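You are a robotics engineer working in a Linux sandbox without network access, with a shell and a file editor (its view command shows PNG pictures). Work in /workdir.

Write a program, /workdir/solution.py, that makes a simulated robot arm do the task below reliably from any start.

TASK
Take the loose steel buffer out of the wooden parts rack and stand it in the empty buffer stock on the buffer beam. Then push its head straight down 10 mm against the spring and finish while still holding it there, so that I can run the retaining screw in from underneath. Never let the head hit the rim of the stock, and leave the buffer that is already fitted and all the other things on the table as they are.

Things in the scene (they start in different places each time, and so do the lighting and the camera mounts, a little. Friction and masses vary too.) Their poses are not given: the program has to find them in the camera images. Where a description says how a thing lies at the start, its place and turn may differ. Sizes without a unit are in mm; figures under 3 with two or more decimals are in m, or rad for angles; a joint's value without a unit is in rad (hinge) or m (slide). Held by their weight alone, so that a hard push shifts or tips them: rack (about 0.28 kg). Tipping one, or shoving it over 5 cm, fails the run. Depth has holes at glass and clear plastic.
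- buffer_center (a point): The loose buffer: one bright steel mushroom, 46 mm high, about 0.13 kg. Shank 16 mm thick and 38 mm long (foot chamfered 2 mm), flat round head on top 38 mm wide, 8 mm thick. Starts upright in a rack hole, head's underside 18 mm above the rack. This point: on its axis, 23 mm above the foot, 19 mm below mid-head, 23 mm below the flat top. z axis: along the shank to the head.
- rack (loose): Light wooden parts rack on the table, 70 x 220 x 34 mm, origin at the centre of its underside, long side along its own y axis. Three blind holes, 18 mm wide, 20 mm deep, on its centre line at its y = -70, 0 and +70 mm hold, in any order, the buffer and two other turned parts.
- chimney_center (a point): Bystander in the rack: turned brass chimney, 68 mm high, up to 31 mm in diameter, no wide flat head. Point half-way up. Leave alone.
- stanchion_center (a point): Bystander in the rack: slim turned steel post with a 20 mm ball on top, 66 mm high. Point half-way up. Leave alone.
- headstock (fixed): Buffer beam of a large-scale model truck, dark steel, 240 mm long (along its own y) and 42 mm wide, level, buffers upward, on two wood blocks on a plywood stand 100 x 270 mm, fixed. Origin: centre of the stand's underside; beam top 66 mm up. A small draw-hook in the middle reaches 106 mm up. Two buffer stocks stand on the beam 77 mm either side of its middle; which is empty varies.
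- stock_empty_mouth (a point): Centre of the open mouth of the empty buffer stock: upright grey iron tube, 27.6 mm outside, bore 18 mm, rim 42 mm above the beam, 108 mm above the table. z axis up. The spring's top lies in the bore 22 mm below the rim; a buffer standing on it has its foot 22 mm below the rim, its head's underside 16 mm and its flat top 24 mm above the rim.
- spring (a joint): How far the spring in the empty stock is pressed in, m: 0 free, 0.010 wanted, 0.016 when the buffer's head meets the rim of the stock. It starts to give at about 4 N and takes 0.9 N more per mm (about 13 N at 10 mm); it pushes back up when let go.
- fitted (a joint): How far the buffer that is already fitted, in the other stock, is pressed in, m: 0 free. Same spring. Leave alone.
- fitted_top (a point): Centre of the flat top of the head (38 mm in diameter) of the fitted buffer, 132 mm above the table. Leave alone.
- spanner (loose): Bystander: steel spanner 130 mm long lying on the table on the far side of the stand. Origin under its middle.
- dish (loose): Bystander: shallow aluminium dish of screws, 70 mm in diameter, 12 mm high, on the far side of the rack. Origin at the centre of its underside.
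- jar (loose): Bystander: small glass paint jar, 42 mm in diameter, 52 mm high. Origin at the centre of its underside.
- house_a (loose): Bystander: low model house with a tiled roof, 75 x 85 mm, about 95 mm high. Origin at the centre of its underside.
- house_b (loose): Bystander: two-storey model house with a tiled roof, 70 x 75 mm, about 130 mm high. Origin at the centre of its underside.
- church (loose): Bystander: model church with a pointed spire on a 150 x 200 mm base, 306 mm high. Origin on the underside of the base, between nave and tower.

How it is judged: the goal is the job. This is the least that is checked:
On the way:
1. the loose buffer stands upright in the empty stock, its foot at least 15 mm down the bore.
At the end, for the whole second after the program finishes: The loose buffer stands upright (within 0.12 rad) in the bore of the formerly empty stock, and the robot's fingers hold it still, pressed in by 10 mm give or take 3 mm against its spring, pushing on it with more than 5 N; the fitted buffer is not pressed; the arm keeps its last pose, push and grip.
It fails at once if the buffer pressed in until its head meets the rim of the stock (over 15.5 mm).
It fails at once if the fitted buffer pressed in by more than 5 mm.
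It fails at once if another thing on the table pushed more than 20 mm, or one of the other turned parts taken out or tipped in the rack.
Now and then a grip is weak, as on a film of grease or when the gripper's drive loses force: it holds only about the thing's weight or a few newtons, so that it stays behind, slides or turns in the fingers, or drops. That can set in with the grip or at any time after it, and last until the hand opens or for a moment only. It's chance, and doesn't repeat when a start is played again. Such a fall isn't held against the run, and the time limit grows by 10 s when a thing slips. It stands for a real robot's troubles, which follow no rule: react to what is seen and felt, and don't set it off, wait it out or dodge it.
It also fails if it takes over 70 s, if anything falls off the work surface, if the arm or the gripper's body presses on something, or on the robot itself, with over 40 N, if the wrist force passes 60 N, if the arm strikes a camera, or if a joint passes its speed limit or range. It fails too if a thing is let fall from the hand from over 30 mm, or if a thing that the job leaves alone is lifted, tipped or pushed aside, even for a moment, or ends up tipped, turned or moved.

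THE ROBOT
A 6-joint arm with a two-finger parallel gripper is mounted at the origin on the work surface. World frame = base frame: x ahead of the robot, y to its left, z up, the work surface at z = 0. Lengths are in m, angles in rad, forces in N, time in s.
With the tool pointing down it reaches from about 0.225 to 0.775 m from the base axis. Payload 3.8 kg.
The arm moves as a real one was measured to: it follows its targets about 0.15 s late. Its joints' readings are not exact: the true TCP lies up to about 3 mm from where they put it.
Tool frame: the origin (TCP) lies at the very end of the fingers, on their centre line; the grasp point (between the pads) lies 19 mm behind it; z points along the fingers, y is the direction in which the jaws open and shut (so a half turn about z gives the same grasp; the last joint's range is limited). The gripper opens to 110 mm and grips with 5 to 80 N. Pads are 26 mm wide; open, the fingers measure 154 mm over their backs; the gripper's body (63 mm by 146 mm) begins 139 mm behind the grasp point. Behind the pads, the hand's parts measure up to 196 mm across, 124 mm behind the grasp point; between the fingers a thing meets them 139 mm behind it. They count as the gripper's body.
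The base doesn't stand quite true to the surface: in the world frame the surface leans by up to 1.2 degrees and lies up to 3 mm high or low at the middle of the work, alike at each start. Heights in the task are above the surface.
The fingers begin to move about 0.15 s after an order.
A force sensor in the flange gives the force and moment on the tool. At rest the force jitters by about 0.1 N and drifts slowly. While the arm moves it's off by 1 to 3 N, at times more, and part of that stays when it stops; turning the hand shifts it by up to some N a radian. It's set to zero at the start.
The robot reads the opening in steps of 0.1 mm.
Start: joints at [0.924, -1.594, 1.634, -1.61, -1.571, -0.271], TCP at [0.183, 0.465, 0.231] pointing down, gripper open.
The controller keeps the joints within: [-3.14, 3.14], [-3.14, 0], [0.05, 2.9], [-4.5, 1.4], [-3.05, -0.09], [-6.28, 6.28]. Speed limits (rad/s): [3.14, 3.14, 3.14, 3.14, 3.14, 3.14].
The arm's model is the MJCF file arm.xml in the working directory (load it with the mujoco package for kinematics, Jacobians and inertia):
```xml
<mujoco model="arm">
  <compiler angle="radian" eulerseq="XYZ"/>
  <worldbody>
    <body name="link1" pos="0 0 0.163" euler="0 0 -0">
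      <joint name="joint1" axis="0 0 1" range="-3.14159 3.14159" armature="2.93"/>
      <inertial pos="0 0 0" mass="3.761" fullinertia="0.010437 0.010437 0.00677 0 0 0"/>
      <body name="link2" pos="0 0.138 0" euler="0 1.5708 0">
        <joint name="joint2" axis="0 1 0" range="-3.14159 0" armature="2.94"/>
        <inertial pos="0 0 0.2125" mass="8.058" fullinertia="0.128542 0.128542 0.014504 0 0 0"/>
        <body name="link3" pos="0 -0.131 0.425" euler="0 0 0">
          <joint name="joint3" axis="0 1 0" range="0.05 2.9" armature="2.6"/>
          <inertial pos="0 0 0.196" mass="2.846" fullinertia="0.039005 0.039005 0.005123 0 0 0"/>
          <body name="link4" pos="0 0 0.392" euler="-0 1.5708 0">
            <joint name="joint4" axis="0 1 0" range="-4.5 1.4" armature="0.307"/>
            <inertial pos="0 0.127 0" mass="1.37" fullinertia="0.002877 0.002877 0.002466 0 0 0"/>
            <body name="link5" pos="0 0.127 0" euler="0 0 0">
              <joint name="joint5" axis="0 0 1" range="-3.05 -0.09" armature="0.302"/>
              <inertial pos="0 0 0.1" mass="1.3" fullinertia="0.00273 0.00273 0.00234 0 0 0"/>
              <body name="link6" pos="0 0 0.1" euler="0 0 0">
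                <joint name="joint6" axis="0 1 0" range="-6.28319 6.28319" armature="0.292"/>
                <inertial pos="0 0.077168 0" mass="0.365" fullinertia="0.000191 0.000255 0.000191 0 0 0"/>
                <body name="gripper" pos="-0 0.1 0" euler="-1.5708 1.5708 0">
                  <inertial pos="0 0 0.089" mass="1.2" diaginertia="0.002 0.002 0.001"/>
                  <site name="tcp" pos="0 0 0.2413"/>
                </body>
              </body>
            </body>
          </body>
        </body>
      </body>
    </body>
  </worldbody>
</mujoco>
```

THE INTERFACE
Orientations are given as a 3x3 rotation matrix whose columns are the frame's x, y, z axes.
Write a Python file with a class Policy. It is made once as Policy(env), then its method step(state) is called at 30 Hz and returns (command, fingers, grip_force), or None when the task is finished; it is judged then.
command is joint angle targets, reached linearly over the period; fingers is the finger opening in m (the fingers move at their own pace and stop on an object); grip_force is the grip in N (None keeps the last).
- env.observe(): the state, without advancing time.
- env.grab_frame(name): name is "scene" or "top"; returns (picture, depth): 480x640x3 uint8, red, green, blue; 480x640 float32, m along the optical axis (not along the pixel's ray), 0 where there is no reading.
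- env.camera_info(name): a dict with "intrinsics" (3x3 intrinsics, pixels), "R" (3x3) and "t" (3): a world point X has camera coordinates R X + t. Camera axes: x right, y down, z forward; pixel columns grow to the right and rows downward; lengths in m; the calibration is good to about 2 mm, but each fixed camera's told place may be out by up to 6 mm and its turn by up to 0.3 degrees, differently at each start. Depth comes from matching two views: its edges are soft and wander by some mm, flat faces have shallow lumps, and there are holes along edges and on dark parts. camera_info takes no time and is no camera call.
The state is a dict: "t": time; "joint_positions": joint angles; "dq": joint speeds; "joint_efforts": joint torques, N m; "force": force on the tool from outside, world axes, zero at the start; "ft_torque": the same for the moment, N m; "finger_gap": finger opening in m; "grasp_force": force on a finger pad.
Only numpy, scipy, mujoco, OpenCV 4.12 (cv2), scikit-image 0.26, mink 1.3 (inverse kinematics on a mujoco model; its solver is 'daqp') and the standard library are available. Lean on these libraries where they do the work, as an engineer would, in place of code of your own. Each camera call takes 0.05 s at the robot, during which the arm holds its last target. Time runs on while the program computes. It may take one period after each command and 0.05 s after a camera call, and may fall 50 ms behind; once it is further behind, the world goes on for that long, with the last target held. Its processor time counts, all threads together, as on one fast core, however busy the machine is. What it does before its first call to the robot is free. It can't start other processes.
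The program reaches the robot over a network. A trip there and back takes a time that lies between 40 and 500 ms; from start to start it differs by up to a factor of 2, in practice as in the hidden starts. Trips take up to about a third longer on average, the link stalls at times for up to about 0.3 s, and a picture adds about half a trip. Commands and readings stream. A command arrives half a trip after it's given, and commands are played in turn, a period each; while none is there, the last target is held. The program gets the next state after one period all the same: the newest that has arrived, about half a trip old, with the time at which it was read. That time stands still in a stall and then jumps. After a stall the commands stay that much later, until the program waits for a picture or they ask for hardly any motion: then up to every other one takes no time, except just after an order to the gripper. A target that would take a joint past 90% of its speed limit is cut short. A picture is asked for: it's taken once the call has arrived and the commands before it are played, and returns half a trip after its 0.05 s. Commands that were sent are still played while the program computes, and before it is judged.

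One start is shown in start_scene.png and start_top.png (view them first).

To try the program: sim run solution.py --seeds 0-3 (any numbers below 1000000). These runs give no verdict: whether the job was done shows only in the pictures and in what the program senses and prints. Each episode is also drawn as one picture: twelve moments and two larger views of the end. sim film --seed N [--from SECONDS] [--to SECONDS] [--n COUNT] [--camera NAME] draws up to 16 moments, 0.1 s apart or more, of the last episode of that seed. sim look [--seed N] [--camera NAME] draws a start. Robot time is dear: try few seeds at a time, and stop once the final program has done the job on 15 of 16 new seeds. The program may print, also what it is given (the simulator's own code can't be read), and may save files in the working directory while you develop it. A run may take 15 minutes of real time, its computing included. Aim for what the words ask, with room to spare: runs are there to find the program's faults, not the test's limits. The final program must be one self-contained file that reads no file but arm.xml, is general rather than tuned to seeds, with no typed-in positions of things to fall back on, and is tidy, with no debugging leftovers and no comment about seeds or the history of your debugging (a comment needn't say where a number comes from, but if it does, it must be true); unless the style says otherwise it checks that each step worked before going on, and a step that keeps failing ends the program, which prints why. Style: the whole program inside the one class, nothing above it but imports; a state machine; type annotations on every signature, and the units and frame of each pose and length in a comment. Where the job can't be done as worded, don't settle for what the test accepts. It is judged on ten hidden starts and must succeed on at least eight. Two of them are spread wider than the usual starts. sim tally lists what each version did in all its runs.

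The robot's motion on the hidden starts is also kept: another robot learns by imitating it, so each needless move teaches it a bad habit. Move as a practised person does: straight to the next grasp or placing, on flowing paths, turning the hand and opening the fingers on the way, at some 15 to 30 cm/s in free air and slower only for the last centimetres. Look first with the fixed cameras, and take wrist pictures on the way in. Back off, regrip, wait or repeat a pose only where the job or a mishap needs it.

View /workdir/start_scene.png

View /workdir/start_top.png

```bash
cd /workdir; ls -la; cat arm.xml; sim --help; sim run --help; sim look --help; sim film --help; nproc; python -V
```

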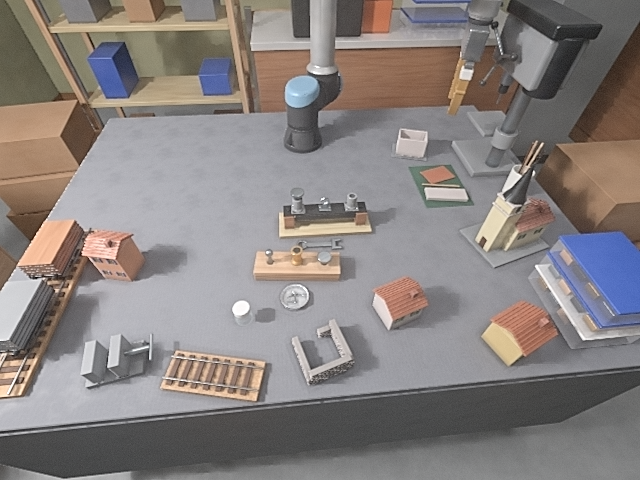

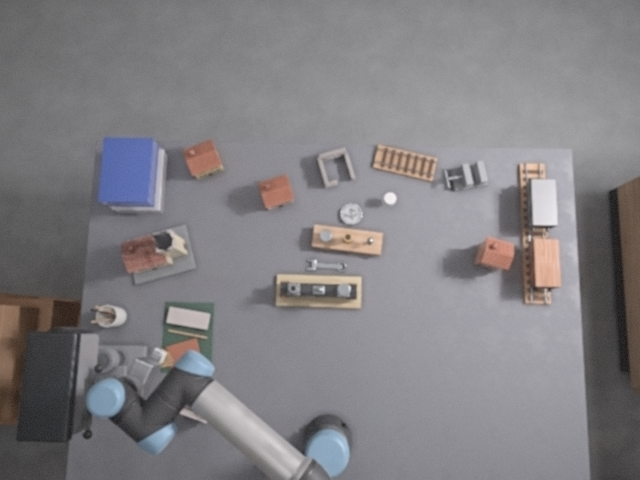

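```text
total 828
drwxr-xr-x  3 agent agent   4096 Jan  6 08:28 .
drwxr-xr-x 23 root  root    4096 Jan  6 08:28 ..
-rw-r--r--  1 agent agent   1907 Jan  1  1970 arm.xml
drwxr-xr-x  2 agent agent   4096 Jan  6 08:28 pics
-rw-r--r--  1 agent agent 454922 Jan  1  1970 start_scene.png
-rw-r--r--  1 agent agent 371442 Jan  1  1970 start_top.png
<mujoco model="arm">
  <compiler angle="radian" eulerseq="XYZ"/>
  <worldbody>
    <body name="link1" pos="0 0 0.163" euler="0 0 -0">
      <joint name="joint1" axis="0 0 1" range="-3.14159 3.14159" armature="2.93"/>
      <inertial pos="0 0 0" mass="3.761" fullinertia="0.010437 0.010437 0.00677 0 0 0"/>
      <body name="link2" pos="0 0.138 0" euler="0 1.5708 0">
        <joint name="joint2" axis="0 1 0" range="-3.14159 0" armature="2.94"/>
        <inertial pos="0 0 0.2125" mass="8.058" fullinertia="0.128542 0.128542 0.014504 0 0 0"/>
        <body name="link3" pos="0 -0.131 0.425" euler="0 0 0">
          <joint name="joint3" axis="0 1 0" range="0.05 2.9" armature="2.6"/>
          <inertial pos="0 0 0.196" mass="2.846" fullinertia="0.039005 0.039005 0.005123 0 0 0"/>
          <body name="link4" pos="0 0 0.392" euler="-0 1.5708 0">
            <joint name="joint4" axis="0 1 0" range="-4.5 1.4" armature="0.307"/>
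            <inertial pos="0 0.127 0" mass="1.37" fullinertia="0.002877 0.002877 0.002466 0 0 0"/>
            <body name="link5" pos="0 0.127 0" euler="0 0 0">
              <joint name="joint5" axis="0 0 1" range="-3.05 -0.09" armature="0.302"/>
              <inertial pos="0 0 0.1" mass="1.3" fullinertia="0.00273 0.00273 0.00234 0 0 0"/>
              <body name="link6" pos="0 0 0.1" euler="0 0 0">
                <joint name="joint6" axis="0 1 0" range="-6.28319 6.28319" armature="0.292"/>
                <inertial pos="0 0.077168 0" mass="0.365" fullinertia="0.000191 0.000255 0.000191 0 0 0"/>
                <body name="gripper" pos="-0 0.1 0" euler="-1.5708 1.5708 0">
                  <inertial pos="0 0 0.089" mass="1.2" diaginertia="0.002 0.002 0.001"/>
                  <site name="tcp" pos="0 0 0.2413"/>
                </body>
              </body>
            </body>
          </body>
        </body>
      </body>
    </body>
  </worldbody>
</mujoco>usage: sim [-h] {run,look,film,tally} ...

positional arguments:
  {run,look,film,tally}

options:
  -h, --help            show this help message and exit
usage: sim run [-h] [--seeds SEEDS] [--film] program

positional arguments:
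  program

options:
  -h, --help     show this help message and exit
  --seeds SEEDS
  --film
usage: sim look [-h] [--seed SEED] [--camera CAMERA]

options:
  -h, --help       show this help message and exit
  --seed SEED
  --camera CAMERA
usage: sim film [-h] [--seed SEED] [--from START] [--to STOP] [--n N]
                [--camera CAMERA]

options:
  -h, --help       show this help message and exit
  --seed SEED
  --from START
  --to STOP
  --n N
  --camera CAMERA
4
Python 3.13.15
```

```bash
cd /workdir; mkdir -p dev data; cat > dev/grab.py <<'E'
import numpy as np, pickle, time, os
class Policy:
    def __init__(s, env):
        s.env=env
        d={}
        d['s0']=env.observe()
        for n in ('scene','top'):
            d[n]=[env.grab_frame(n) for _ in range(3)]
            d[n+'_info']=env.camera_info(n)
            print(n, env.observe()['t'])
        k=len(os.listdir('data'))
        pickle.dump(d,open(f'data/g{k:02d}_{time.time_ns()}.pkl','wb'))
        print(k, d['s0'], d['scene_info'], d['top_info'])
    def step(s, st):
        return None
E
time sim run dev/grab.py --seeds 0-1; ls data pics
```

```text
seed 0: ran (2.59 s)
  peaks (forces smoothed over 0.04 s; joint_speed as a share of its limit): {'wrist_N': 0.03, 'joint_speed': 0.0}
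  printed:
    scene 0.6
    top 1.2417
    1 {'t': 0.0, 'joint_positions': array([ 0.9237  , -1.594296,  1.633812, -1.610304, -1.5708  , -0.271308]), 'dq': array([ 0.00053445, -0.00021322, -0.00133145,  0.00027519, -0.00163409,
           -0.00022889]), 'joint_efforts': array([ 2.35861383e-01, -2.31119413e+01, -2.45687848e+01, -2.84575147e+00,
            4.05743900e-02,  1.02357622e-02]), 'force': array([0., 0., 0.]), 'ft_torque': array([-4.00450541e-05, -5.63446704e-04,  3.40834771e-04]), 'grasp_force': 0.0, 'finger_gap': 0.110484} {'intrinsics': array([[334.14863461,   0.        , 321.87254037],
           [  0.        , 334.14863461, 243.23060524],
           [  0.        ,   0.        ,   1.        ]]), 'R': array([[ 0.1599129 ,  0.98711135, -0.00624944],
           [ 0.75282062, -0.12604773, -0.64604418],
           [-0.63850527,  0.09860609, -0.76327443]]), 't': array([-0.13150676, -0.40401483,  1.31097297])} {'intrinsics': array([[561.40174509,   0.        , 317.69593814],
           [  0.        , 561.40174509, 234.34989056],
           [  0.        ,   0.        ,   1.        ]]), 'R': array([[-0.00734957, -0.99988662,  0.01314303],
           [-0.98305158,  0.00481688, -0.18326592],
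           [ 0.18318183, -0.01426721, -0.98297552]]), 't': array([0.02204996, 0.64271625, 1.70462671])}
seed 1: ran (2.73 s)
  peaks (forces smoothed over 0.04 s; joint_speed as a share of its limit): {'wrist_N': 0.03, 'joint_speed': 0.0}
  printed:
    scene 0.6083
    top 1.3417
    0 {'t': 0.0, 'joint_positions': array([ 0.9237  , -1.594296,  1.6338  , -1.610304, -1.5708  , -0.271296]), 'dq': array([-0.00017742,  0.0002886 , -0.00117962,  0.00066078,  0.00034683,
            0.00066932]), 'joint_efforts': array([ 2.41450558e-01, -2.31457390e+01, -2.45560284e+01, -2.84192384e+00,
            6.90555803e-02,  2.39277116e-02]), 'force': array([0., 0., 0.]), 'ft_torque': array([0.00653067, 0.00435353, 0.00246083]), 'grasp_force': 0.0, 'finger_gap': 0.110484} {'intrinsics': array([[334.14863461,   0.        , 321.87254037],
           [  0.        , 334.14863461, 243.23060524],
           [  0.        ,   0.        ,   1.        ]]), 'R': array([[ 0.21096272,  0.97748801, -0.00345115],
           [ 0.72482446, -0.15879943, -0.67038216],
           [-0.65583857,  0.13892417, -0.74200798]]), 't': array([-0.17276091, -0.38637143,  1.29423685])} {'intrinsics': array([[561.40174509,   0.        , 317.69593814],
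           [  0.        , 561.40174509, 234.34989056],
           [  0.        ,   0.        ,   1.        ]]), 'R': array([[-0.01986512, -0.99978025,  0.00669493],
           [-0.98189254,  0.01824704, -0.18855789],
           [ 0.18839429, -0.01031943, -0.98203926]]), 't': array([0.04795624, 0.63764267, 1.72497295])}
2 run
data:
g00_1799224194731584864.pkl
g01_1799224195063782856.pkl

pics:

real	0m14.302s
user	0m0.033s
sys	0m0.004s
```

```bash
cd /workdir; cat > dev/grab.py <<'E'
import numpy as np, pickle, time, os
class Policy:
    def __init__(s, env):
        s.env=env
        d={}
        d['s0']=env.observe()
        for n in ('scene','top'):
            d[n]=[env.grab_frame(n) for _ in range(3)]
            d[n+'_info']=env.camera_info(n)
        k=time.time_ns()
        pickle.dump(d,open(f'data/g_{k}.pkl','wb'))
        print(k, env.observe()['t'])
    def step(s, st):
        return None
E
mv data/g01* data/s0.pkl; mv data/g00* data/s1.pkl
sim run dev/grab.py --seeds 2-13 > /tmp/o.txt; python - <<'E'
import re,os
t=open('/tmp/o.txt').read()
for s,k,tt in re.findall(r'seed (\d+):.*?printed:\s+(\d+) ([\d.]+)',t,re.S):
    os.rename(f'data/g_{k}.pkl',f'data/s{s}.pkl'); print(s,tt)
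import pickle,cv2,numpy as np
ims=[];ims2=[]
for s in range(12):
    d=pickle.load(open(f'data/s{s}.pkl','rb'))
    ims.append(d['scene'][0][0][100:400,120:520]); ims2.append(d['top'][0][0][120:420,120:520])
for n,I in (('a',ims),('b',ims2)):
    cv2.imwrite(f'/tmp/{n}.png',np.vstack([np.hstack(I[i*4:i*4+4]) for i in range(3)])[...,::-1])
E
```

View /tmp/a.png

View /tmp/b.png

```text
2 1.4
3 1.1333
4 1.25
5 1.45
6 1.85
7 1.8417
8 1.1833
9 1.2
10 1.675
11 1.7417
12 1.45
13 1.1917
```

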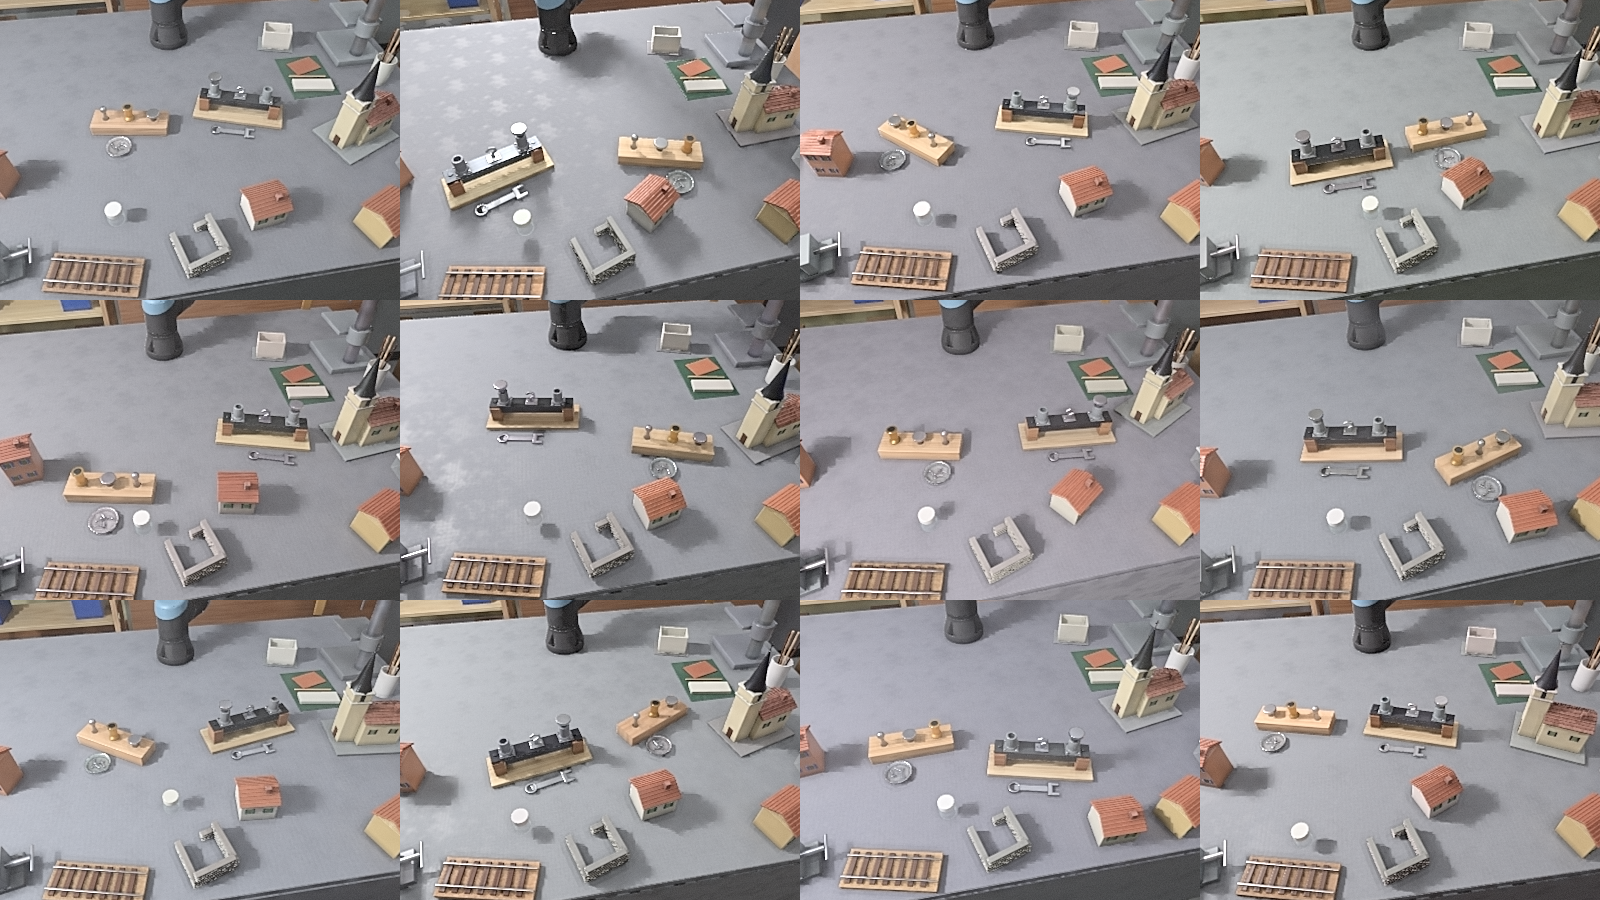

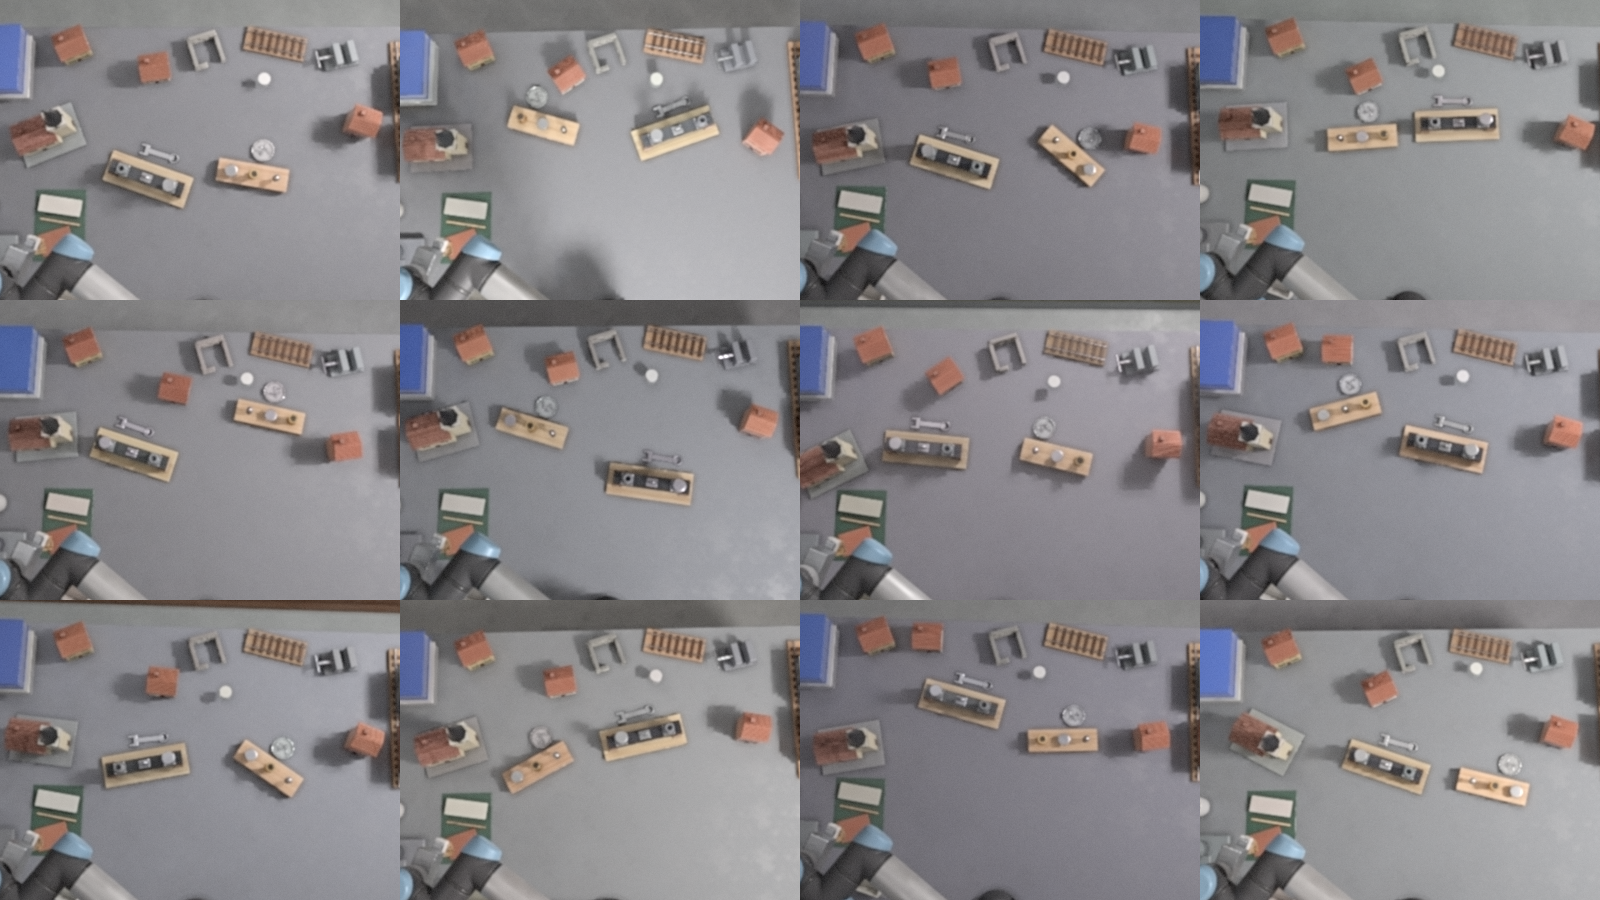

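```bash
cd /workdir; cat > dev/common.py <<'E'
import pickle,cv2,numpy as np
def load(s): return pickle.load(open(f'/workdir/data/s{s}.pkl','rb'))
def cloud(dep,info):
    K,R,t=info['intrinsics'],info['R'],info['t']
    v,u=np.mgrid[:480,:640]
    c=np.stack([(u-K[0,2])/K[0,0]*dep,(v-K[1,2])/K[1,1]*dep,dep],-1)
    return (c-t)@R
E
cat > dev/v1.py <<'E'
from common import *
d=load(0)
rows=[]
for n,(y0,y1,x0,x1) in (('scene',(160,260,200,420)),('top',(250,350,205,425))):
    im,dep=d[n][0]
    P=cloud(dep,d[n+'_info'])
    z=np.clip((P[...,2]+0.02)/0.16*255,0,255).astype(np.uint8); zc=cv2.applyColorMap(z,cv2.COLORMAP_TURBO); zc[dep==0]=0
    rows.append(np.hstack([cv2.resize(a[y0:y1,x0:x1],None,fx=4,fy=4,interpolation=cv2.INTER_NEAREST) for a in (im[...,::-1],zc)]))
    print(n,-d[n+'_info']['R'].T@d[n+'_info']['t'], np.std(d[n][0][0].astype(float)-d[n][1][0]), np.median(np.abs(d[n][0][1]-d[n][1][1])[y0:y1,x0:x1]))
cv2.imwrite('/tmp/a.png',np.vstack(rows))
rows=[]
for n in ('scene','top'):
    r=[]
    for k in (0,1):
        im,dep=d[n][k]
        P=cloud(dep,d[n+'_info'])
        z=np.clip((P[...,2]+0.025)/0.05*255,0,255).astype(np.uint8); zc=cv2.applyColorMap(z,cv2.COLORMAP_TURBO); zc[dep==0]=0
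        r.append(zc)
    rows.append(np.hstack(r))
cv2.imwrite('/tmp/b.png',np.vstack(rows))
E
cd dev; python v1.py
```

View /tmp/a.png

View /tmp/b.png

```text
scene [ 1.16224347 -0.05038326  0.73879887] 3.0435662937586936 0.0022707283
top [0.31972864 0.04327184 1.7931045 ] 2.6122366083037822 0.0047739744
```

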